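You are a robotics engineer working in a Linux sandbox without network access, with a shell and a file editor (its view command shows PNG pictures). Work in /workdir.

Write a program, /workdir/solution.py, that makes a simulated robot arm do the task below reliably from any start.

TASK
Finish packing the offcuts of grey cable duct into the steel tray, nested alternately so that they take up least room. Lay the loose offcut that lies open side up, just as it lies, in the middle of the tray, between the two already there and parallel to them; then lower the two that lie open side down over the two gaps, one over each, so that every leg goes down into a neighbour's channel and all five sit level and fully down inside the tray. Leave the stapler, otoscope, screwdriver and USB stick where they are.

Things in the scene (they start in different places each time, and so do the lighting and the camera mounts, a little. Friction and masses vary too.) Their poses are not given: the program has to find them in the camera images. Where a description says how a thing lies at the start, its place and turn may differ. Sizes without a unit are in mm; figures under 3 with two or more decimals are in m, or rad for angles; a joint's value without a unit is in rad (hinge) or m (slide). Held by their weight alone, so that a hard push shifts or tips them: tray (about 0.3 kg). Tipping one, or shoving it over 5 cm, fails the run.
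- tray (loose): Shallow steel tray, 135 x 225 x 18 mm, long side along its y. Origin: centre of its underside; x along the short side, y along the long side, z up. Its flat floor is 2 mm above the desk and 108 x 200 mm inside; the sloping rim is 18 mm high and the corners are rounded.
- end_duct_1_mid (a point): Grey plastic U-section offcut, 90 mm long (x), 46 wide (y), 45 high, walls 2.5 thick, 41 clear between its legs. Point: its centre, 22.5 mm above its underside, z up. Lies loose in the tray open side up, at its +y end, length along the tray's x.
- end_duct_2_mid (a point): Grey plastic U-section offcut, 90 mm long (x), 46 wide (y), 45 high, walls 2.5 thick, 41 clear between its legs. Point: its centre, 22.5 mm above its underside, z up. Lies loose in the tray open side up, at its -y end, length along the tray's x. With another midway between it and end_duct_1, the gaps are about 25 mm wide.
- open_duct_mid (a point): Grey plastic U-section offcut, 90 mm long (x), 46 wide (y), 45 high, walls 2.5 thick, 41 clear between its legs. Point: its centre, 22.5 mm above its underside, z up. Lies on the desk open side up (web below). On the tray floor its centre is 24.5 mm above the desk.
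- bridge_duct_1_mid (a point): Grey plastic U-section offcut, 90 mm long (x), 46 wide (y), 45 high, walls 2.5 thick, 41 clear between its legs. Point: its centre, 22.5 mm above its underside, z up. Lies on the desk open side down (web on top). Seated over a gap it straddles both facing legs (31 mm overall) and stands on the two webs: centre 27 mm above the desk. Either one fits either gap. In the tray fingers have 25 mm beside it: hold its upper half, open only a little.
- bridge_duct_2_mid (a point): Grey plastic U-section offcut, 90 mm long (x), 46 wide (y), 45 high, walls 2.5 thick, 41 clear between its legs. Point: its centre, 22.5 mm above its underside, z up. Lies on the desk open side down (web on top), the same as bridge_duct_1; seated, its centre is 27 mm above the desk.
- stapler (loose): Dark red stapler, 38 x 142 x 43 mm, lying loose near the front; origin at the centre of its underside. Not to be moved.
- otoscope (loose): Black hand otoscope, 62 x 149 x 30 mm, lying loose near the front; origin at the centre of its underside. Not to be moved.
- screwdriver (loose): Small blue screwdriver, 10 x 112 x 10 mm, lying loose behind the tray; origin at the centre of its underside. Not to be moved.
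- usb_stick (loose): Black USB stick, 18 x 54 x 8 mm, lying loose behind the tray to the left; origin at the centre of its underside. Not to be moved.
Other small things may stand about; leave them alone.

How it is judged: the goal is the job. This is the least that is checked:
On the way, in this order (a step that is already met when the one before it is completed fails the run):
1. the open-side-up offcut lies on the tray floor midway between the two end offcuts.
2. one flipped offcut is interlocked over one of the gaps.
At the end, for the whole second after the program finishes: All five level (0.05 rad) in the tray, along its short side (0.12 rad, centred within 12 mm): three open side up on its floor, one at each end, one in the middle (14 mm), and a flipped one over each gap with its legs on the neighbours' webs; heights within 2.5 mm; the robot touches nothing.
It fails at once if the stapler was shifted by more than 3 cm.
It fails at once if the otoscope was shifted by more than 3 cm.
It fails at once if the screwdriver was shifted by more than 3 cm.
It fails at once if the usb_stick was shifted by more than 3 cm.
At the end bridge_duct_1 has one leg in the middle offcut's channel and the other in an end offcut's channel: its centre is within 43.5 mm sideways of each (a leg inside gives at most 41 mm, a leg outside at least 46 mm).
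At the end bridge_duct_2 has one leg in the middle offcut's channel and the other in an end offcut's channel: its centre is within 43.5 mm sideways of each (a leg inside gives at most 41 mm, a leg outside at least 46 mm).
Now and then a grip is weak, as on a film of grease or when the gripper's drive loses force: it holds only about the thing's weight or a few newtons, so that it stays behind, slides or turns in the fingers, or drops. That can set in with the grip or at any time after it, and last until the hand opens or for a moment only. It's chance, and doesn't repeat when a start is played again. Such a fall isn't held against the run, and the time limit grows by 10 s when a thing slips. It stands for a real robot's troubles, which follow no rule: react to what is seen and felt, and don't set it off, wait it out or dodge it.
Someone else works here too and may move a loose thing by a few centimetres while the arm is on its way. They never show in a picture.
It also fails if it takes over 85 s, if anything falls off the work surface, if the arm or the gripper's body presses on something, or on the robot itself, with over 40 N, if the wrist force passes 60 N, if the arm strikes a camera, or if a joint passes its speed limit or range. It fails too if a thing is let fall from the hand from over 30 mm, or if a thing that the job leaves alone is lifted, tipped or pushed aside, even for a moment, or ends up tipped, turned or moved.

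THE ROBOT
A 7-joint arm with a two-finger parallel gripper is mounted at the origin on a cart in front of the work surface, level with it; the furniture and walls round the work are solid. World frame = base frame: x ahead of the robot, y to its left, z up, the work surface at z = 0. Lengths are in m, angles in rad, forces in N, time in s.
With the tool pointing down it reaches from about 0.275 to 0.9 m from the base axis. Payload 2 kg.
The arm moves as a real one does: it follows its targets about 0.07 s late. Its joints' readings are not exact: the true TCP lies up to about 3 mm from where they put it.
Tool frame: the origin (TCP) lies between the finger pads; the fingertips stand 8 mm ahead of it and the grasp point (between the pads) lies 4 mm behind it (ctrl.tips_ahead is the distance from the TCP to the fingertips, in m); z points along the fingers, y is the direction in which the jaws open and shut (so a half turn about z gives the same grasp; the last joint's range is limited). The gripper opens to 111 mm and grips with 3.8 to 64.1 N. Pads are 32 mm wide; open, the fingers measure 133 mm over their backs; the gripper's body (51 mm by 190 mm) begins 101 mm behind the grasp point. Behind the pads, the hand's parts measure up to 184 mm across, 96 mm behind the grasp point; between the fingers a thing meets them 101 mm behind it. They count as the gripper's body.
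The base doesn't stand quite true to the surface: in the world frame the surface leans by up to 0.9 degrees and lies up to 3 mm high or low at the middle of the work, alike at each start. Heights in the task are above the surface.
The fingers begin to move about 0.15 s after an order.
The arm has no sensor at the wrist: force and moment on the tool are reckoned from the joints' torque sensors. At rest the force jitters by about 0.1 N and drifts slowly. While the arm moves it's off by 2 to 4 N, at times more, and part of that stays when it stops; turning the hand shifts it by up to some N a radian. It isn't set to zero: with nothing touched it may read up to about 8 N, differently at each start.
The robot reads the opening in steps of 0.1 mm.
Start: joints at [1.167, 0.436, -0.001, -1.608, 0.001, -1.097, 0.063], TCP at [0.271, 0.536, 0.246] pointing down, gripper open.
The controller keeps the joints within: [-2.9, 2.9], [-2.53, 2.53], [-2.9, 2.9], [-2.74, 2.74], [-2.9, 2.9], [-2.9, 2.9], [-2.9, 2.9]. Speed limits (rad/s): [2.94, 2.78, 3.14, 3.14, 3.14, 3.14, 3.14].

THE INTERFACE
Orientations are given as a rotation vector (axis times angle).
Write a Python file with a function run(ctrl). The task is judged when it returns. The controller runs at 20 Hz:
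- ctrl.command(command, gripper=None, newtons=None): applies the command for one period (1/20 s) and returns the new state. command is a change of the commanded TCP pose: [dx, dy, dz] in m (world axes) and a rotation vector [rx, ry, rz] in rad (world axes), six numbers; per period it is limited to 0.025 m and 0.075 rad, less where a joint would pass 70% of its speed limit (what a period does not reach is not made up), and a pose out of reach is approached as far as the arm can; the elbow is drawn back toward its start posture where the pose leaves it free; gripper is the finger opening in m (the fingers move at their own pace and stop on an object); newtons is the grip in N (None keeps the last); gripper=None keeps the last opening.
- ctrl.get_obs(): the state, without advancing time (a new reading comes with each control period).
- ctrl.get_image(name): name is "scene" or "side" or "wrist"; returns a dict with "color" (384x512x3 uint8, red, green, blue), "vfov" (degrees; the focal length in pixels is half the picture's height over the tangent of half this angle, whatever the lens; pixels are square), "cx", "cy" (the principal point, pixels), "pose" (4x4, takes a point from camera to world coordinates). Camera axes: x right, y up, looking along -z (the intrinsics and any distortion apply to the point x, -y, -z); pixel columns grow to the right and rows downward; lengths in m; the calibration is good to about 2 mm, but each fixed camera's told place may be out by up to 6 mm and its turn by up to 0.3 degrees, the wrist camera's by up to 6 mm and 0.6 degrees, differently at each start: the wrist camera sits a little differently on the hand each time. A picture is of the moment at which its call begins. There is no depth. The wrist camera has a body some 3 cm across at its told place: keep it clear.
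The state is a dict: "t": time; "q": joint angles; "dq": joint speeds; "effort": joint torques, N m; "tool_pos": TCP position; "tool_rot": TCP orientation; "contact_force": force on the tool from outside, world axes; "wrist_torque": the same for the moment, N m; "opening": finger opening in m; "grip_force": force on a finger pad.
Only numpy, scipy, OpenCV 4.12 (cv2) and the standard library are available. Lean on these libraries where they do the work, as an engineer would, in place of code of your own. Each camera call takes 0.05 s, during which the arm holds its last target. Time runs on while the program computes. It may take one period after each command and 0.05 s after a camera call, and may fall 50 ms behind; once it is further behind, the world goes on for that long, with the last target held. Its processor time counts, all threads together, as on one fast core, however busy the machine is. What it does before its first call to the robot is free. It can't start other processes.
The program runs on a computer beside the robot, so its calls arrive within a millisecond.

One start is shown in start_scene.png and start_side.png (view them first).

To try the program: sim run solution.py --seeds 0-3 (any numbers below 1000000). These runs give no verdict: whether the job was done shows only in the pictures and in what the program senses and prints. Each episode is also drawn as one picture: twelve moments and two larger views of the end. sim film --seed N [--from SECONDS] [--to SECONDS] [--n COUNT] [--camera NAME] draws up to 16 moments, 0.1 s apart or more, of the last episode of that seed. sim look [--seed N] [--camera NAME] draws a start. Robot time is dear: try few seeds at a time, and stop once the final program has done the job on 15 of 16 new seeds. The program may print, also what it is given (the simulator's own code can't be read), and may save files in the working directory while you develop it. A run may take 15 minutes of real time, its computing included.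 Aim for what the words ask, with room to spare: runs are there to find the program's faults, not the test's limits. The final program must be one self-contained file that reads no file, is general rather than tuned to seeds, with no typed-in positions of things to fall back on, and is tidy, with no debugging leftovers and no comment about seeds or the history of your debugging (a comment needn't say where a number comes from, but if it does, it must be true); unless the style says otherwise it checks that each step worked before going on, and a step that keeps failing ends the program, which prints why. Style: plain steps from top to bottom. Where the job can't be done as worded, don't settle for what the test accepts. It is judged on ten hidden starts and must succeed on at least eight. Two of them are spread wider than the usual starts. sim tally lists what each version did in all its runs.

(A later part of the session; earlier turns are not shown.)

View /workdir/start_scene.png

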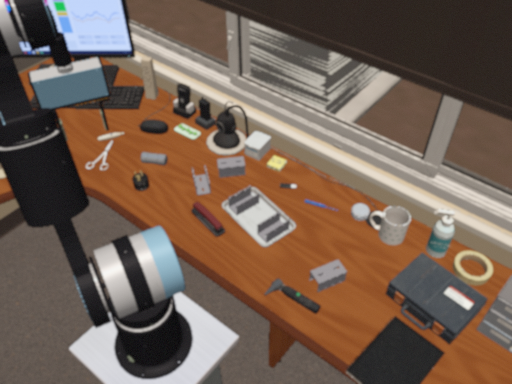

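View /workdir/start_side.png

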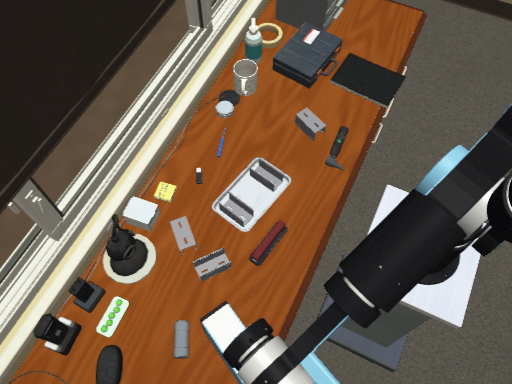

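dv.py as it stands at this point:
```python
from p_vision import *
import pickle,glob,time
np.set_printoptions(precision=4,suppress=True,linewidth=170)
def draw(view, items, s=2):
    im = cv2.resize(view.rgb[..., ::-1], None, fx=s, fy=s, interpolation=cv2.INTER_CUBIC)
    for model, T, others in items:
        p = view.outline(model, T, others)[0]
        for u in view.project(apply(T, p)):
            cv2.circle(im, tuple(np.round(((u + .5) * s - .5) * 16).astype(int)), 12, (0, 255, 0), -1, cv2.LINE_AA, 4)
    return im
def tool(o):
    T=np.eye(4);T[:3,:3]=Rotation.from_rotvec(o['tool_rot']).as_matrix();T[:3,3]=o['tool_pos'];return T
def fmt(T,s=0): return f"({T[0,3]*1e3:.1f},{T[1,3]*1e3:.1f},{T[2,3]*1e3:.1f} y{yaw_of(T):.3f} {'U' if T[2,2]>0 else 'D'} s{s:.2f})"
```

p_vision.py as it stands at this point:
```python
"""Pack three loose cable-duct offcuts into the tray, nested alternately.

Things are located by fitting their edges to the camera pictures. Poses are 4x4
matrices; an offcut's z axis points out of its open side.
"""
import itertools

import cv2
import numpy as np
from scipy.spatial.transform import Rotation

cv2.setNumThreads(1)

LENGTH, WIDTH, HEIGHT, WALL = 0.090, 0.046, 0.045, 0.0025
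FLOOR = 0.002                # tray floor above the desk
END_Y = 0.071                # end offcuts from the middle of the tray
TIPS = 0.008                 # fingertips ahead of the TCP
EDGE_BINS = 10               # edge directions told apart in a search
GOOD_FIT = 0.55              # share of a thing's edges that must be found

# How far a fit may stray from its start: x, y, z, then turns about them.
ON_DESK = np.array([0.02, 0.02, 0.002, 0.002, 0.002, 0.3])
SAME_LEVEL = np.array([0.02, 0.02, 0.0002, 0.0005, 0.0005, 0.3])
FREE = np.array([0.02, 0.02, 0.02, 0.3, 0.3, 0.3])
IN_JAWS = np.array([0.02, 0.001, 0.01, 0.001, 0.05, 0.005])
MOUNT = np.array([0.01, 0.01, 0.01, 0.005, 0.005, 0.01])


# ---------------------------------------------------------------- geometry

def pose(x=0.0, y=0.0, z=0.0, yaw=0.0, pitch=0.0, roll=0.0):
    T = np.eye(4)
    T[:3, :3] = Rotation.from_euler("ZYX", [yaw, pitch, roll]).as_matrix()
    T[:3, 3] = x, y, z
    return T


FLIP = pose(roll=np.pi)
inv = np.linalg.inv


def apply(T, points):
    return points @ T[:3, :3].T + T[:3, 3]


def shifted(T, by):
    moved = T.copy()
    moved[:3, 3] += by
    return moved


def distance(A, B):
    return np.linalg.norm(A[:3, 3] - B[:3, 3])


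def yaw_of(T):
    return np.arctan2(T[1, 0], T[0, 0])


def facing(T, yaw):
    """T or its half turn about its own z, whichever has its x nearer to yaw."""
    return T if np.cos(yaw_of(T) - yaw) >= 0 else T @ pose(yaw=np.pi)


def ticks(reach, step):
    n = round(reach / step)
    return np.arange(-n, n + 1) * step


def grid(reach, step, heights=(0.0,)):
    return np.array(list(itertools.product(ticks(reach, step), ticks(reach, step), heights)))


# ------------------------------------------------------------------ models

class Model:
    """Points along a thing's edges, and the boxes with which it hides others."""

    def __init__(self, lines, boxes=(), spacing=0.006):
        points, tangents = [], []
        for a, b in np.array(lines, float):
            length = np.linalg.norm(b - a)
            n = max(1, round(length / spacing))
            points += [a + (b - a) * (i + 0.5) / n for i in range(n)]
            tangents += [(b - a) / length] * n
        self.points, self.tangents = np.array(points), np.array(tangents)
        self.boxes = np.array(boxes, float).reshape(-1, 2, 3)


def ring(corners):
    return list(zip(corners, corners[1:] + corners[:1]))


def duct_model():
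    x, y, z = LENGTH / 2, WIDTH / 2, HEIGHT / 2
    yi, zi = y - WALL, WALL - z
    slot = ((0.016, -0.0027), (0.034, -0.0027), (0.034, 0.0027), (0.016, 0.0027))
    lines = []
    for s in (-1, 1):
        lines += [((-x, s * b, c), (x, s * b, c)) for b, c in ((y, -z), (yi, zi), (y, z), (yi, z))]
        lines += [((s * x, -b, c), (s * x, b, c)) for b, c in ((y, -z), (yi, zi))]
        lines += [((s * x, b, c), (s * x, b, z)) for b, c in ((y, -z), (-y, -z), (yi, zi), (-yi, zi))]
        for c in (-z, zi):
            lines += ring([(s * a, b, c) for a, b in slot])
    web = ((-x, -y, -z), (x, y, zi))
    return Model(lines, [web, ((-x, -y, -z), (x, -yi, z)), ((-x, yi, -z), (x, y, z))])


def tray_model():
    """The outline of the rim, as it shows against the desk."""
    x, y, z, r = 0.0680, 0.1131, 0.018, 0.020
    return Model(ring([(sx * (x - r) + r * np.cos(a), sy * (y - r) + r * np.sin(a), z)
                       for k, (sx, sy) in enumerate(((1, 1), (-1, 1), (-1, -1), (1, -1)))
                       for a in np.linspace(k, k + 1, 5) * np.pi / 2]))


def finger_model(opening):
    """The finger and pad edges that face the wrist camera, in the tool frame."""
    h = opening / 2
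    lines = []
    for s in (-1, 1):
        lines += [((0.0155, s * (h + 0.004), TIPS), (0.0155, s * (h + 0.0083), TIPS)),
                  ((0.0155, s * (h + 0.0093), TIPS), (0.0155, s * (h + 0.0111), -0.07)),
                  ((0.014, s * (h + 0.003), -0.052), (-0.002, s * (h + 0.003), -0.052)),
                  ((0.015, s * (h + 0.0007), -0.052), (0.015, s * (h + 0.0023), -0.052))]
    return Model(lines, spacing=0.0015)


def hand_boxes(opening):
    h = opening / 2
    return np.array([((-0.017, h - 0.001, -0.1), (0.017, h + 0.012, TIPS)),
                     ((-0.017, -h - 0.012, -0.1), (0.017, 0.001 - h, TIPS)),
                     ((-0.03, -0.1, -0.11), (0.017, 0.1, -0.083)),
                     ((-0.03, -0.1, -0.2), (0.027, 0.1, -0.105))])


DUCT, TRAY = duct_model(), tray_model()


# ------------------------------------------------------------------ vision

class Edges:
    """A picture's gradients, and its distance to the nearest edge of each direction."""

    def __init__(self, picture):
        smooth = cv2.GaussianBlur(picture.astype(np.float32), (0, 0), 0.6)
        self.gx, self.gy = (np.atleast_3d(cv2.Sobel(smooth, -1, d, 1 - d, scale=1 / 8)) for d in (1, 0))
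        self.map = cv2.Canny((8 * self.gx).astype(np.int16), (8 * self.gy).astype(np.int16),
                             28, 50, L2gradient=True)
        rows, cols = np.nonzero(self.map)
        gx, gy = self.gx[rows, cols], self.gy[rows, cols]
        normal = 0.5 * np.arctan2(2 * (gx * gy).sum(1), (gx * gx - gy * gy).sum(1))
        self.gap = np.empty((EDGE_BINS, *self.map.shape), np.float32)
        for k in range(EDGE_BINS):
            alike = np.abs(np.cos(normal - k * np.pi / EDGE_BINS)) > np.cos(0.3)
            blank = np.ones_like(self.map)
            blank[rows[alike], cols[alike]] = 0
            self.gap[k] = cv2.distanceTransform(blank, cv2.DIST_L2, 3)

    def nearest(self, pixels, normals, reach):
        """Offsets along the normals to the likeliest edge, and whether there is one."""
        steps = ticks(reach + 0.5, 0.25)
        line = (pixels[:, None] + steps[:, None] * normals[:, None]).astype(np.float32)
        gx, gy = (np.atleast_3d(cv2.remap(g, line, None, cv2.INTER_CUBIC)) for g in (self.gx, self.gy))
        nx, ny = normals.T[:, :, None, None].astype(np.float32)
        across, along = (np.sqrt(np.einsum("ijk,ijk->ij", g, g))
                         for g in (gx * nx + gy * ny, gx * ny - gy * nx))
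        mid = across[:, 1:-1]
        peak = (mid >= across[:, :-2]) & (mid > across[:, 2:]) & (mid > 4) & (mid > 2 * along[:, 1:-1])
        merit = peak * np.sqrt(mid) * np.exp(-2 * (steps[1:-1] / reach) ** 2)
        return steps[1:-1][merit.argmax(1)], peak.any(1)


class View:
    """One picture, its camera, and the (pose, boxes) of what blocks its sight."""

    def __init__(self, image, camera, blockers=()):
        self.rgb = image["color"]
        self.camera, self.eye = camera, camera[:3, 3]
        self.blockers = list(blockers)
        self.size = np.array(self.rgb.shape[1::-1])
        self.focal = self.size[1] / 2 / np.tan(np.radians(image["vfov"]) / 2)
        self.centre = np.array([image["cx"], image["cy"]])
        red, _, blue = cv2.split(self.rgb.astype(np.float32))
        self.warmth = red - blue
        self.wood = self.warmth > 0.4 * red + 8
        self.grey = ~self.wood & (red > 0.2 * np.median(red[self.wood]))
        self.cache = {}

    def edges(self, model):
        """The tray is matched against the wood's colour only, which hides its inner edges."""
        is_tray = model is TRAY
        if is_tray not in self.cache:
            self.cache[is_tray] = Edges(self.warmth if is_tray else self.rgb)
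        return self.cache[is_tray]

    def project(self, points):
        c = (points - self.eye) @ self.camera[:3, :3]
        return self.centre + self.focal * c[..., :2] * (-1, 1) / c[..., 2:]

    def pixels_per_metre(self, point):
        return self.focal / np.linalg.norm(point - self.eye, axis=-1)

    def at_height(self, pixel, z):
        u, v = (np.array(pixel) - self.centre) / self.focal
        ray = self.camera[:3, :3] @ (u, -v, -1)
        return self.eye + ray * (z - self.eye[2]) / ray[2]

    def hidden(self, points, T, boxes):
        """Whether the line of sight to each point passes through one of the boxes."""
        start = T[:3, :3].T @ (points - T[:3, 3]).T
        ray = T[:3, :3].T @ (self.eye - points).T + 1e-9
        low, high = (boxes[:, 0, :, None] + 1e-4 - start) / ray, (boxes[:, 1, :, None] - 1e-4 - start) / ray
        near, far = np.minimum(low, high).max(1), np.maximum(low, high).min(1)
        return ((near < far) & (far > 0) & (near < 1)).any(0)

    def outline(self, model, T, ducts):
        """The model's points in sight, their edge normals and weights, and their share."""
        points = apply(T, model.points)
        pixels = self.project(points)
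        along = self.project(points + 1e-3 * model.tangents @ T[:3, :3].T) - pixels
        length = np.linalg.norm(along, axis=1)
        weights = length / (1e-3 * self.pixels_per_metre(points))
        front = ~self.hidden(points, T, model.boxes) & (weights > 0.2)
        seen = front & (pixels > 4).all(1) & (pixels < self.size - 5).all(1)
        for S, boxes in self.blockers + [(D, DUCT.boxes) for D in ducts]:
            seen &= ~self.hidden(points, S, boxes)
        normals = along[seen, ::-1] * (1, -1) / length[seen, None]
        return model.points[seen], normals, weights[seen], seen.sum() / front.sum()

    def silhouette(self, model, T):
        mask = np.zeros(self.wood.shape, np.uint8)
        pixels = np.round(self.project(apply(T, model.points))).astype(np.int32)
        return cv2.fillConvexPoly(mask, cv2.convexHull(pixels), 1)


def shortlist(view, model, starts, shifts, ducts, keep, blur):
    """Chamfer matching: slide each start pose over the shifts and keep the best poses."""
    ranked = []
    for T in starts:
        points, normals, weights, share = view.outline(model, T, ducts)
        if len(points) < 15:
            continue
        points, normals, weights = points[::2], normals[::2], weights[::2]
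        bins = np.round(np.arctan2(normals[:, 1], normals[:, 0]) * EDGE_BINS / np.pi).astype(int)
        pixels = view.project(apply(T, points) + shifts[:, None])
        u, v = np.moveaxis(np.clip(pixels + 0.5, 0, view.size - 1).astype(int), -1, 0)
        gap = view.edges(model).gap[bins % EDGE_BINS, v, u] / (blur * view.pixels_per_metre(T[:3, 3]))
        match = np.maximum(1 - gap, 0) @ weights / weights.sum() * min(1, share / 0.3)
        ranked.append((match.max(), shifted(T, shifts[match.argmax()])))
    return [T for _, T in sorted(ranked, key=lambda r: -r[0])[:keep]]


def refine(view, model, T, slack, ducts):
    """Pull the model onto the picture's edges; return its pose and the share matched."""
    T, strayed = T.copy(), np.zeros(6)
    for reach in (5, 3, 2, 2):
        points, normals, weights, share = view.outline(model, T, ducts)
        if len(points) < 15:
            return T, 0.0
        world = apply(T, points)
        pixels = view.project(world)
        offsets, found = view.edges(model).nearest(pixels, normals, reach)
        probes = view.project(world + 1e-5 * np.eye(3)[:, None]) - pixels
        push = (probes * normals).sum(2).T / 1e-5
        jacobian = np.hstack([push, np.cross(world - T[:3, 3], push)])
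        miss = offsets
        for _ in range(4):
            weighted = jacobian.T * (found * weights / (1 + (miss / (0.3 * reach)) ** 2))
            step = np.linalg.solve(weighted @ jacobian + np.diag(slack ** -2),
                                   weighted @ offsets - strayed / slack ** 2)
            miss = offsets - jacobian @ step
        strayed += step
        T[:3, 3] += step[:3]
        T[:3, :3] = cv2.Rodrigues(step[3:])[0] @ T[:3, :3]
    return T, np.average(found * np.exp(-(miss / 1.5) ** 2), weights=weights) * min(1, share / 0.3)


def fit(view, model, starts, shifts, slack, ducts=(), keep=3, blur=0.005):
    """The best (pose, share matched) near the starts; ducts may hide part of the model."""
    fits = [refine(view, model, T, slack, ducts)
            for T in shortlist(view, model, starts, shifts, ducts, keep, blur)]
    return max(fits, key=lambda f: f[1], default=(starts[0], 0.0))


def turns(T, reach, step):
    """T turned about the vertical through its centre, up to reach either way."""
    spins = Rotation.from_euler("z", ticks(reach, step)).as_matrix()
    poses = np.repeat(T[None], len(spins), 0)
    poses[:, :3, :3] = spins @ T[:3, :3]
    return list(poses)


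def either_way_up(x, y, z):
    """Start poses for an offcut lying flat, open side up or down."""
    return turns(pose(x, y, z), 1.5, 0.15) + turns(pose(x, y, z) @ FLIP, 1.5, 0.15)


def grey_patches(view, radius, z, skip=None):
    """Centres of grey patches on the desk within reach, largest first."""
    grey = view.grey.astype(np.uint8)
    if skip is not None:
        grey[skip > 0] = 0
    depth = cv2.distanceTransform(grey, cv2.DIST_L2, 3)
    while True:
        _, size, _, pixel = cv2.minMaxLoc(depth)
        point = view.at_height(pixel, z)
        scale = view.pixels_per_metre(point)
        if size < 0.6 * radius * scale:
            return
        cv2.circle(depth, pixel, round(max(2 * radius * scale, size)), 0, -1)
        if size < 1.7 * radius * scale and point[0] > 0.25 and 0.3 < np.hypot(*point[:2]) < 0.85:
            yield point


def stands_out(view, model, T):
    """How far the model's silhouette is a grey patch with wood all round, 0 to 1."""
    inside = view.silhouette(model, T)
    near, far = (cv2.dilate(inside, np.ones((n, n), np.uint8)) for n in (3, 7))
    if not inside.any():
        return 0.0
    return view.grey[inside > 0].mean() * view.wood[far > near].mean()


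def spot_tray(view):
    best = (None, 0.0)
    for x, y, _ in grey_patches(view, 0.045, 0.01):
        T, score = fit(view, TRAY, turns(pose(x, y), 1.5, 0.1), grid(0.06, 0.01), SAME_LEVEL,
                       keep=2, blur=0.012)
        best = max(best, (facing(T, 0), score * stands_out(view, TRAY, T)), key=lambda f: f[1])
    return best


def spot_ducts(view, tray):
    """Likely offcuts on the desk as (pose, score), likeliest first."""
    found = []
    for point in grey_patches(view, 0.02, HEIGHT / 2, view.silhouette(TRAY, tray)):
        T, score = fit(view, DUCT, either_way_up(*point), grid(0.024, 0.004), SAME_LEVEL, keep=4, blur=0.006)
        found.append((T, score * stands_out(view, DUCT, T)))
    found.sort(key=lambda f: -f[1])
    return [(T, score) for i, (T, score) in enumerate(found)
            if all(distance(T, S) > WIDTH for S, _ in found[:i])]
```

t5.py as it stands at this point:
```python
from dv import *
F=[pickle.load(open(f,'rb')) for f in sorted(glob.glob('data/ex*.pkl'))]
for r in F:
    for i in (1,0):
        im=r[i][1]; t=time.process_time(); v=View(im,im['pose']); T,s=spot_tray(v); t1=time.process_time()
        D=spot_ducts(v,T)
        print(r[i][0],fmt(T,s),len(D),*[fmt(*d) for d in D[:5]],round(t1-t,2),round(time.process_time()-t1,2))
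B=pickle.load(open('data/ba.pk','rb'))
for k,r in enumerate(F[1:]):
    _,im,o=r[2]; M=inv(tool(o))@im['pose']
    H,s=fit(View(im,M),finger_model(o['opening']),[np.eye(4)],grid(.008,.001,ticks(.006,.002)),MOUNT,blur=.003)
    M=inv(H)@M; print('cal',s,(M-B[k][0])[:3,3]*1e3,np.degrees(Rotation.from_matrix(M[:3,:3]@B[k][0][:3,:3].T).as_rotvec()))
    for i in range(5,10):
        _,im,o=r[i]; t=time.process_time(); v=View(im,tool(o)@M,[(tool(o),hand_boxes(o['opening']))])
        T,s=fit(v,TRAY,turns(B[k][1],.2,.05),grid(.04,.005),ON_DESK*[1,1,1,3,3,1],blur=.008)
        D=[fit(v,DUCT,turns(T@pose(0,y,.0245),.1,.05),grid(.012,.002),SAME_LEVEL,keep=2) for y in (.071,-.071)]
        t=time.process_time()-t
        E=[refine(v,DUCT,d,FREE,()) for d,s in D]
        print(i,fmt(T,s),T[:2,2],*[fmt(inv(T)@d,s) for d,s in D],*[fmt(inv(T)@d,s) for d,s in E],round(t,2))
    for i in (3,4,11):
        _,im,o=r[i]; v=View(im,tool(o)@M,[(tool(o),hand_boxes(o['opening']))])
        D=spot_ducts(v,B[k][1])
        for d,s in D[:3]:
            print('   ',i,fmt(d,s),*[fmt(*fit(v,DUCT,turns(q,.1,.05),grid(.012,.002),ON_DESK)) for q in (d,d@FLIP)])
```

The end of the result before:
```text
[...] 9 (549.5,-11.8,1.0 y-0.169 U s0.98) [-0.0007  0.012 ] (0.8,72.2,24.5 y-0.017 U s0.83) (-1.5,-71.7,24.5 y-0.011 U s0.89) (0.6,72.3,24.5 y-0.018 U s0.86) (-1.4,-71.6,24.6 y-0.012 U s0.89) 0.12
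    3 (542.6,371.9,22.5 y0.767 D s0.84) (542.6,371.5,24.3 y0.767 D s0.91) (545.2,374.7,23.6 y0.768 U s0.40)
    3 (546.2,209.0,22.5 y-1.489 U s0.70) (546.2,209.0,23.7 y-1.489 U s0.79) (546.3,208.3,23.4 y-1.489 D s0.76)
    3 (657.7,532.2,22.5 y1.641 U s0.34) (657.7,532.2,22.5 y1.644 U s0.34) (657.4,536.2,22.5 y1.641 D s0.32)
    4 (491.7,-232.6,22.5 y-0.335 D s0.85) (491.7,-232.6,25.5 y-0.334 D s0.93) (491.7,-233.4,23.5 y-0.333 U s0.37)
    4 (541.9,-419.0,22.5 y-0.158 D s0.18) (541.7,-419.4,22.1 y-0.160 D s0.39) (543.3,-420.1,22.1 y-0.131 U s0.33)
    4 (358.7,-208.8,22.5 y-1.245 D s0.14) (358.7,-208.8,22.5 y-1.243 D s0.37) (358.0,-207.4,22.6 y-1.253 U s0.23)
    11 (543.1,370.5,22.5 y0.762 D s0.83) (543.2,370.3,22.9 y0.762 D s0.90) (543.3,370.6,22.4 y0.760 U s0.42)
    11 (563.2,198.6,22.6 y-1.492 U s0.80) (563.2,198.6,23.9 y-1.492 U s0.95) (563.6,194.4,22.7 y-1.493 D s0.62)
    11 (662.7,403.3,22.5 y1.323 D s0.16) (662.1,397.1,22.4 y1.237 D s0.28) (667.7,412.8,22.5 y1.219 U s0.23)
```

```bash
cd /workdir; cat > t6.py <<'E'
from dv import *
from scipy.signal import find_peaks
F=[pickle.load(open(f,'rb')) for f in sorted(glob.glob('data/ex2*.pkl'))]
B=pickle.load(open('data/ba.pk','rb'))
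P=DUCT.points; keep=(P[:,2]<-.019)&(np.abs(P[:,1])<.019)
WEB=Model([((0,0,0),(1,0,0))],DUCT.boxes); WEB.points,WEB.tangents=P[keep],DUCT.tangents[keep]
S=25; can=np.full((55*S,20*S*2,3),255,np.uint8)
def px(y,z): return (int((y*1e3-2)*S*16),int((27-z*1e3)*S*16))
for k,r in enumerate(F):
  for i in range(5,12):
    _,im,o=r[i]; M=B[k][0]; v=View(im,tool(o)@M,[(tool(o),hand_boxes(o['opening']))])
    T,s=fit(v,TRAY,[B[k][1]],grid(.004,.002),ON_DESK*[1,1,.3,1,1,1])
    for y in (.071,-.071):
        d,s=fit(v,DUCT,turns(T@pose(0,y,.0245),.1,.05),grid(.012,.002),SAME_LEVEL,keep=2)
        if s<.7: continue
        d,s=refine(v,WEB,d,SAME_LEVEL,())
        if s<.6 or len(v.outline(WEB,d,())[0])<22: continue
        e=apply(inv(d),v.eye)
        ys=np.arange(-.05,.05,.0001); X,Y=np.meshgrid(np.linspace(0,.03,20)*np.sign(d[0,0]),ys)
        pts=apply(d,np.dstack([X,Y,X*0+.0225])); uv=v.project(pts).astype(np.float32)
        if v.hidden(pts[250:750].reshape(-1,3),*v.blockers[0]).mean()>.05: continue
        g=cv2.remap(v.rgb.astype(np.float32),uv,None,cv2.INTER_CUBIC).mean((1,2)); g=cv2.GaussianBlur(g[:,None],(0,0),1.5)[:,0]; dg=np.gradient(g)
        for j in find_peaks(abs(dg),height=.5,prominence=.3)[0]:
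            y1=ys[j]; y0=y1+(y1-e[1])*.05/(e[2]-.0225); y2=y1-(y1-e[1])*.004/(e[2]-.0225)
            for sg in (1,-1):
                cv2.line(can,px(sg*y2,.0265),px(sg*y0,-.0275),(255,0,0) if dg[j]*sg>0 else (0,0,255),1,cv2.LINE_AA,4)
for a,b in ring([(.023,-.0225),(.023,.0225),(.0205,.0225),(.0205,-.02),(0,-.02),(0,-.0225)]): cv2.line(can,px(*a),px(*b),(0,160,0),2,cv2.LINE_AA,4)
cv2.imwrite('m.png',can)
E
python3 t6.py
```

View /workdir/m.png

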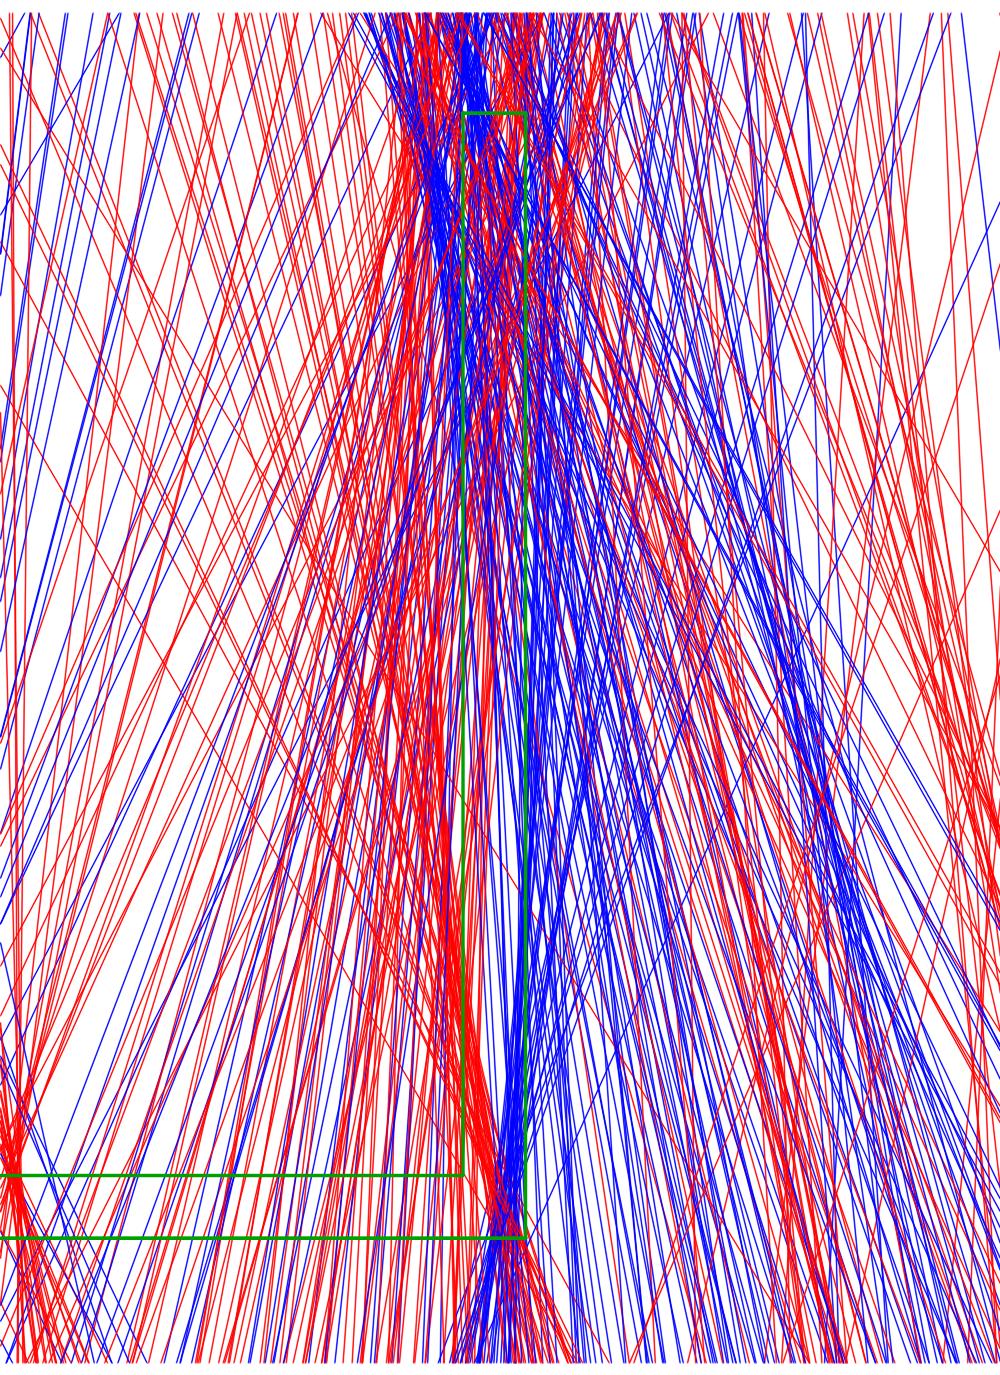

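```bash
cd /workdir; python3 - <<'E'
s=open('p_vision.py').read()
a=s.index('def duct_model'); b=s.index('def tray_model')
s=s[:a]+'''def duct_model():
    """An offcut as it looks: thin walls, leg tips set in a little, two slots in the web."""
    x, y, z = LENGTH / 2, 0.0228, HEIGHT / 2
    yi, zi = 0.0213, -0.0211
    outside, inside = ((y, -z), (0.0220, z)), ((yi, zi), (0.0195, z))
    slot = ((0.016, -0.0027), (0.034, -0.0027), (0.034, 0.0027), (0.016, 0.0027))
    lines = []
    for s, (root, tip) in itertools.product((-1, 1), (outside, inside)):
        lines += [((-x, s * b, c), (x, s * b, c)) for b, c in (root, tip)]
        lines += [((s * x, -root[0], root[1]), (s * x, root[0], root[1]))]
        lines += [((s * x, t * root[0], root[1]), (s * x, t * root[0], z)) for t in (-1, 1)]
        lines += ring([(s * a, b, root[1]) for a, b in slot])
    return Model(lines, [((-x, -y, -z), (x, y, zi)),
                         ((-x, -0.0220, -z), (x, -yi, z)), ((-x, yi, -z), (x, 0.0220, z))])


'''+s[b:]
s=s.replace("LENGTH, WIDTH, HEIGHT, WALL = 0.090, 0.046, 0.045, 0.0025","LENGTH, WIDTH, HEIGHT = 0.090, 0.046, 0.045")
s=s.replace('''    depth = cv2.distanceTransform(grey, cv2.DIST_L2, 3)
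''','''    depth = cv2.distanceTransform(grey, cv2.DIST_L2, 3)
''').replace('''        if size < 1.7 * radius * scale and point[0] > 0.25 and 0.3 < np.hypot(*point[:2]) < 0.85:
''','''        around = cv2.circle(np.zeros_like(grey), pixel, round(3.5 * radius * scale), 1, 2)
        if view.wood[around > 0].mean() > 0.45 and point[0] > 0 and 0.25 < np.hypot(*point[:2]) < 0.85:
''')
s=s.replace('''def spot_tray(''','''def explained(view, T):
    """The share of the picture's edges inside an offcut's silhouette that the offcut accounts for."""
    inside = cv2.erode(view.silhouette(DUCT, T), np.ones((3, 3), np.uint8))
    rows, cols = np.nonzero(inside & view.edges(DUCT).map)
    pixels = np.c_[cols, rows]
    for S, boxes in view.blockers:
        pixels = pixels[~view.hidden(view.at_height(pixels, T[2, 3]), S, boxes)]
    drawn = view.project(apply(T, view.outline(FINE_DUCT, T, ())[0]))
    if len(pixels) == 0 or len(drawn) == 0:
        return 0.0
    gap = KDTree(drawn).query(pixels)[0]
    return (np.sum(gap < 2.5) + 100) / (len(gap) + 100)


def spot_tray(''')
s=s.replace('''        u, v = (np.array(pixel) - self.centre) / self.focal
        ray = self.camera[:3, :3] @ (u, -v, -1)
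        return self.eye + ray * (z - self.eye[2]) / ray[2]''','''        flat = (np.array(pixels) - self.centre) / self.focal * (1, -1)
        rays = flat @ self.camera[:3, :2].T - self.camera[:3, 2]
        return self.eye + rays * (z - self.eye[2]) / rays[..., 2:]''').replace("def at_height(self, pixel, z)","def at_height(self, pixels, z)")
s=s.replace("def duct_model():","def duct_model(spacing):").replace("(x, 0.0220, z))])","(x, 0.0220, z))], spacing)").replace("DUCT, TRAY = duct_model(), tray_model()","DUCT, FINE_DUCT, TRAY = duct_model(0.006), duct_model(0.001), tray_model()").replace("from scipy.spatial.transform","from scipy.spatial import KDTree\nfrom scipy.spatial.transform")
open('p_vision.py','w').write(s)
t=open('t5.py').read()
t=t.replace("*[fmt(*fit(v,DUCT,turns(q,.1,.05),grid(.012,.002),ON_DESK)) for q in (d,d@FLIP)])","*[fmt(*(f:=fit(v,DUCT,turns(q,.1,.05),grid(.012,.002),ON_DESK)))+f'e{explained(v,f[0]):.2f}' for q in (d,d@FLIP)])").replace("D[:3]:","[d for d in D if d[1]>.4]:").replace("fmt(T,s),T[:2,2],","")
open('t5.py','w').write(t)
E
OMP_NUM_THREADS=1 python3 t5.py
```

```text
side (588.5,10.4,0.0 y0.195 U s0.95) 13 (400.3,213.8,22.5 y-0.462 D s0.75) (534.8,204.9,22.5 y-1.254 U s0.63) (479.3,-232.4,22.5 y1.688 D s0.56) (645.6,529.5,22.5 y-1.517 D s0.43) (472.3,503.9,22.5 y-1.068 D s0.26) 0.65 2.45
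scene (587.8,14.9,0.0 y0.192 U s0.60) 17 (484.1,-225.3,22.5 y-1.453 D s0.76) (404.4,218.8,22.5 y-0.458 D s0.73) (542.8,214.0,22.5 y-1.256 U s0.64) (455.8,494.3,22.5 y-1.041 U s0.24) (686.5,-299.1,22.5 y-1.342 D s0.21) 0.49 2.18
side (455.0,72.2,0.0 y-0.093 U s0.98) 15 (543.7,343.6,22.5 y0.922 D s0.83) (598.8,215.9,22.5 y-0.480 D s0.70) (474.8,-169.9,22.5 y0.287 U s0.69) (645.3,534.7,22.5 y-1.513 D s0.44) (325.8,-218.1,22.5 y1.566 U s0.24) 0.44 2.41
scene (450.2,70.1,0.0 y-0.080 U s0.71) 20 (594.5,214.8,22.5 y-0.460 D s0.67) (537.8,341.3,22.5 y0.871 D s0.48) (474.6,-173.0,22.5 y0.268 U s0.46) (525.7,-581.1,22.5 y-0.149 D s0.23) (443.2,493.3,22.5 y-1.072 U s0.23) 0.45 2.33
side (526.9,-49.8,0.0 y0.035 U s0.92) 17 (518.7,362.9,22.5 y1.112 D s0.82) (359.1,-269.5,22.5 y0.019 D s0.82) (435.2,212.6,22.5 y-1.174 U s0.59) (647.5,530.2,22.5 y-1.521 D s0.42) (472.0,494.7,22.5 y-1.053 U s0.26) 0.38 2.27
scene (521.8,-45.2,0.0 y0.037 U s0.68) 19 (359.7,-262.2,22.5 y0.015 D s0.65) (436.9,217.2,22.5 y-1.158 U s0.62) (515.5,362.5,22.5 y1.128 D s0.51) (527.5,-581.8,22.5 y-0.142 D s0.22) (450.7,488.6,22.5 y-1.031 U s0.22) 0.38 2.13
side (462.0,5.4,-0.0 y0.075 U s0.95) 17 (491.6,365.2,22.5 y0.959 D s0.87) (578.3,-286.2,22.5 y-0.338 D s0.73) (539.3,249.8,22.5 y-0.080 U s0.65) (643.8,531.2,22.5 y1.624 D s0.43) (398.6,447.9,22.5 y-0.478 D s0.25) 0.64 2.83
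scene (453.5,6.7,0.0 y0.072 U s0.74) 20 (573.5,-283.8,22.5 y-0.335 D s0.59) (533.4,252.1,22.5 y-0.048 U s0.55) (486.2,364.6,22.5 y1.001 D s0.48) (444.4,489.4,22.5 y-1.052 U s0.24) (520.6,-582.2,22.5 y-0.150 D s0.23) 0.47 2.5
side (555.3,-5.5,-0.0 y-0.178 U s0.95) 16 (550.6,375.4,22.5 y0.752 D s0.83) (496.3,-225.5,22.5 y-0.344 D s0.77) (551.9,212.3,22.5 y1.655 U s0.65) (652.3,541.2,22.5 y-1.513 D s0.41) (476.0,504.6,22.5 y-1.085 U s0.25) 0.31 2.36
scene (543.0,-8.0,0.0 y-0.181 U s0.62) 20 (487.2,-226.3,22.5 y-0.340 D s0.70) (540.4,210.2,22.5 y1.621 U s0.54) (543.0,375.7,22.5 y0.770 D s0.47) (520.9,-570.8,22.5 y-0.058 D s0.21) (678.6,-293.5,22.5 y-1.332 D s0.21) 0.48 3.35
cal 0.9857203948072244 [-0.0467  0.3306  0.3002] [ 0.143   0.0162 -0.0575]
5 (-3.3,71.4,24.5 y-0.017 U s0.71) (-2.8,-71.1,24.5 y-0.017 U s0.72) (-4.4,72.7,16.3 y-0.016 U s0.74) (-1.5,-70.6,7.8 y-0.005 U s0.81) 0.12
6 (-2.5,69.0,24.5 y0.010 U s0.43) (-2.4,-71.8,24.5 y0.001 U s0.77) (-2.1,68.8,26.2 y-0.002 U s0.47) (-4.6,-71.1,12.2 y-0.002 U s0.81) 0.1
7 (-3.0,71.3,24.5 y-0.017 U s0.76) (-2.9,-70.8,24.5 y-0.017 U s0.76) (-2.5,71.6,20.3 y-0.002 U s0.85) (-3.1,-70.9,20.5 y-0.009 U s0.86) 0.12
8 (-0.0,71.0,24.5 y-0.100 U s0.00) (-2.9,-70.8,24.5 y-0.012 U s0.79) (-0.0,71.0,24.5 y-0.100 U s0.00) (-3.2,-70.8,22.5 y-0.008 U s0.88) 0.09
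9 (-2.9,70.4,24.5 y-0.014 U s0.74) (-2.6,-70.7,24.5 y-0.001 U s0.83) (-3.9,72.1,21.7 y-0.018 U s0.82) (-3.2,-70.4,20.4 y-0.005 U s0.84) 0.11
    3 (599.1,220.2,22.5 y-0.470 D s0.83) (599.0,220.3,24.8 y-0.469 D s0.90)e1.00 (599.6,216.2,22.3 y-0.467 U s0.41)e0.83
    3 (542.3,347.1,22.5 y0.937 D s0.79) (542.3,346.8,24.5 y0.938 D s0.85)e1.00 (543.0,351.5,22.4 y0.930 U s0.37)e0.83
    4 (478.0,-169.3,22.5 y0.305 U s0.69) (478.0,-169.5,24.4 y0.303 U s0.77)e1.00 (477.5,-170.4,23.8 y0.300 D s0.65)e0.47
    11 (543.5,345.1,22.6 y0.936 D s0.78) (543.5,344.5,24.3 y0.935 D s0.87)e0.89 (543.4,345.0,25.6 y0.930 U s0.27)e0.47
    11 (599.4,218.7,22.5 y-0.476 D s0.77) (599.4,218.4,25.9 y-0.470 D s0.91)e0.96 (596.8,218.8,22.1 y-0.467 U s0.36)e0.76
cal 0.9915861666503775 [0.057  0.6549 0.2463] [ 0.2471 -0.0486 -0.0165]
5 (-3.4,70.8,24.5 y-0.011 U s0.83) (2.0,-72.3,24.5 y0.003 U s0.77) (-3.5,71.0,22.5 y-0.011 U s0.85) (1.9,-72.8,19.4 y0.002 U s0.77) 0.12
6 (-3.1,70.8,24.5 y-0.016 U s0.80) (2.2,-72.1,24.5 y0.002 U s0.76) (-2.1,70.9,21.8 y-0.005 U s0.88) (1.6,-73.8,17.4 y0.001 U s0.89) 0.14
7 (-3.4,72.1,24.5 y-0.009 U s0.85) (1.8,-71.5,24.5 y0.019 U s0.74) (-4.7,72.6,28.4 y-0.005 U s0.84) (1.8,-74.5,17.0 y0.009 U s0.80) 0.14
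8 (-3.4,71.4,24.5 y-0.011 U s0.81) (2.0,-72.1,24.4 y0.001 U s0.81) (-4.0,70.6,27.0 y-0.017 U s0.81) (1.8,-72.3,22.2 y0.002 U s0.89) 0.12
9 (-3.0,71.4,24.6 y-0.005 U s0.78) (2.2,-72.4,24.5 y0.005 U s0.81) (-2.9,70.8,28.9 y-0.013 U s0.81) (2.1,-72.8,22.9 y0.000 U s0.86) 0.13
    3 (515.3,370.2,22.5 y1.130 D s0.78) (515.4,369.6,25.4 y1.131 D s0.88)e1.00 (516.9,375.4,24.2 y1.136 U s0.33)e0.76
    3 (434.9,220.1,22.5 y-1.160 U s0.67) (435.1,220.2,23.7 y-1.161 U s0.75)e1.00 (434.5,221.8,23.7 y-1.158 D s0.64)e0.44
    4 (360.9,-261.1,22.5 y0.026 D s0.72) (361.6,-261.0,24.9 y0.026 D s0.84)e1.00 (349.2,-259.7,22.4 y0.037 U s0.42)e0.81
    11 (516.0,368.3,22.5 y1.123 D s0.75) (516.5,367.3,25.3 y1.124 D s0.87)e0.78 (515.8,368.5,24.7 y1.118 U s0.30)e0.43
cal 0.9915149274755172 [0.1651 0.5823 0.3449] [ 0.2043 -0.0699  0.0162]
5 (-0.0,71.6,24.5 y0.017 U s0.71) (1.3,-72.0,24.5 y0.007 U s0.77) (0.1,71.3,21.3 y0.021 U s0.74) (1.9,-70.7,25.4 y0.011 U s0.82) 0.13
6 (0.3,71.9,24.5 y0.015 U s0.77) (1.7,-72.0,24.5 y0.009 U s0.89) (-0.8,72.6,18.8 y0.020 U s0.84) (1.2,-72.4,20.6 y0.006 U s0.90) 0.11
7 (0.5,71.3,24.5 y0.016 U s0.82) (1.3,-72.1,24.5 y0.006 U s0.84) (1.6,71.5,21.1 y0.027 U s0.88) (0.9,-72.8,20.6 y0.006 U s0.85) 0.13
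8 (-0.4,71.6,24.5 y0.015 U s0.73) (1.2,-72.7,24.5 y0.024 U s0.76) (-0.7,73.4,18.8 y0.025 U s0.80) (1.7,-72.6,25.4 y0.013 U s0.81) 0.12
9 (-6.0,71.5,24.5 y0.100 U s0.00) (1.6,-72.5,24.5 y0.024 U s0.79) (-6.0,71.5,24.5 y0.100 U s0.00) (1.4,-72.2,23.0 y0.007 U s0.85) 0.09
    3 (491.1,371.4,22.5 y0.970 D s0.83) (491.4,370.8,25.1 y0.970 D s0.89)e1.00 (491.8,374.6,23.4 y0.997 U s0.32)e0.60
    3 (539.3,254.8,22.5 y-0.066 U s0.57) (539.7,254.7,23.3 y-0.067 U s0.74)e0.97 (542.7,255.7,24.1 y-0.063 D s0.62)e0.55
    4 (581.4,-279.4,22.5 y-0.333 D s0.76) (581.3,-279.3,26.2 y-0.334 D s0.87)e1.00 (582.0,-281.1,23.8 y-0.301 U s0.33)e0.91
    11 (491.9,369.7,22.5 y0.965 D s0.83) (492.4,368.9,24.5 y0.965 D s0.89)e0.78 (491.7,370.1,22.8 y0.964 U s0.33)e0.59
    11 (540.5,254.8,22.6 y-0.059 U s0.63) (540.4,254.5,26.1 y-0.066 U s0.83)e0.89 (538.3,254.2,24.8 y-0.067 D s0.68)e0.39
cal 0.9748339523139901 [0.0386 0.0131 0.2013] [ 0.0274 -0.0385 -0.0547]
5 (0.7,71.9,24.5 y-0.023 U s0.72) (-1.7,-70.9,24.5 y-0.011 U s0.84) (0.9,71.4,22.1 y-0.014 U s0.81) (-2.0,-71.1,21.5 y-0.010 U s0.83) 0.13
6 (0.7,71.7,24.5 y-0.034 U s0.73) (-1.7,-70.6,24.5 y-0.006 U s0.86) (0.7,71.9,21.3 y-0.016 U s0.86) (-1.7,-71.6,20.6 y-0.015 U s0.95) 0.14
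7 (0.7,71.0,24.5 y-0.016 U s0.84) (-1.7,-70.8,24.5 y-0.014 U s0.83) (1.2,71.0,25.9 y-0.016 U s0.85) (-1.7,-71.6,22.1 y-0.013 U s0.83) 0.13
8 (0.6,71.6,24.5 y-0.035 U s0.60) (-1.7,-72.0,24.5 y0.008 U s0.74) (0.7,73.1,20.1 y-0.016 U s0.75) (0.3,-72.3,23.3 y-0.004 U s0.73) 0.14
9 (0.7,71.7,24.5 y-0.031 U s0.68) (-1.5,-71.2,24.5 y-0.013 U s0.85) (0.7,72.1,21.5 y-0.015 U s0.87) (-1.5,-71.7,21.0 y-0.014 U s0.95) 0.15
    3 (542.6,371.9,22.5 y0.759 D s0.81) (542.7,371.3,24.9 y0.762 D s0.87)e1.00 (544.4,375.8,22.9 y0.762 U s0.33)e0.54
    3 (546.3,208.2,22.5 y-1.488 D s0.66) (546.3,208.2,23.8 y-1.488 D s0.73)e0.53 (545.1,208.9,23.3 y-1.487 U s0.70)e0.96
    4 (491.7,-232.6,22.5 y-0.336 D s0.82) (491.7,-232.5,25.5 y-0.335 D s0.91)e1.00 (492.6,-230.9,22.3 y-0.335 U s0.43)e0.90
    11 (543.4,370.1,22.5 y0.759 D s0.79) (543.7,369.2,24.8 y0.759 D s0.88)e0.77 (543.4,370.3,21.1 y0.755 U s0.31)e0.59
    11 (563.5,198.6,22.5 y-1.520 U s0.60) (564.1,198.7,25.8 y-1.488 U s0.82)e0.92 (563.6,194.4,23.8 y-1.493 D s0.62)e0.31
```

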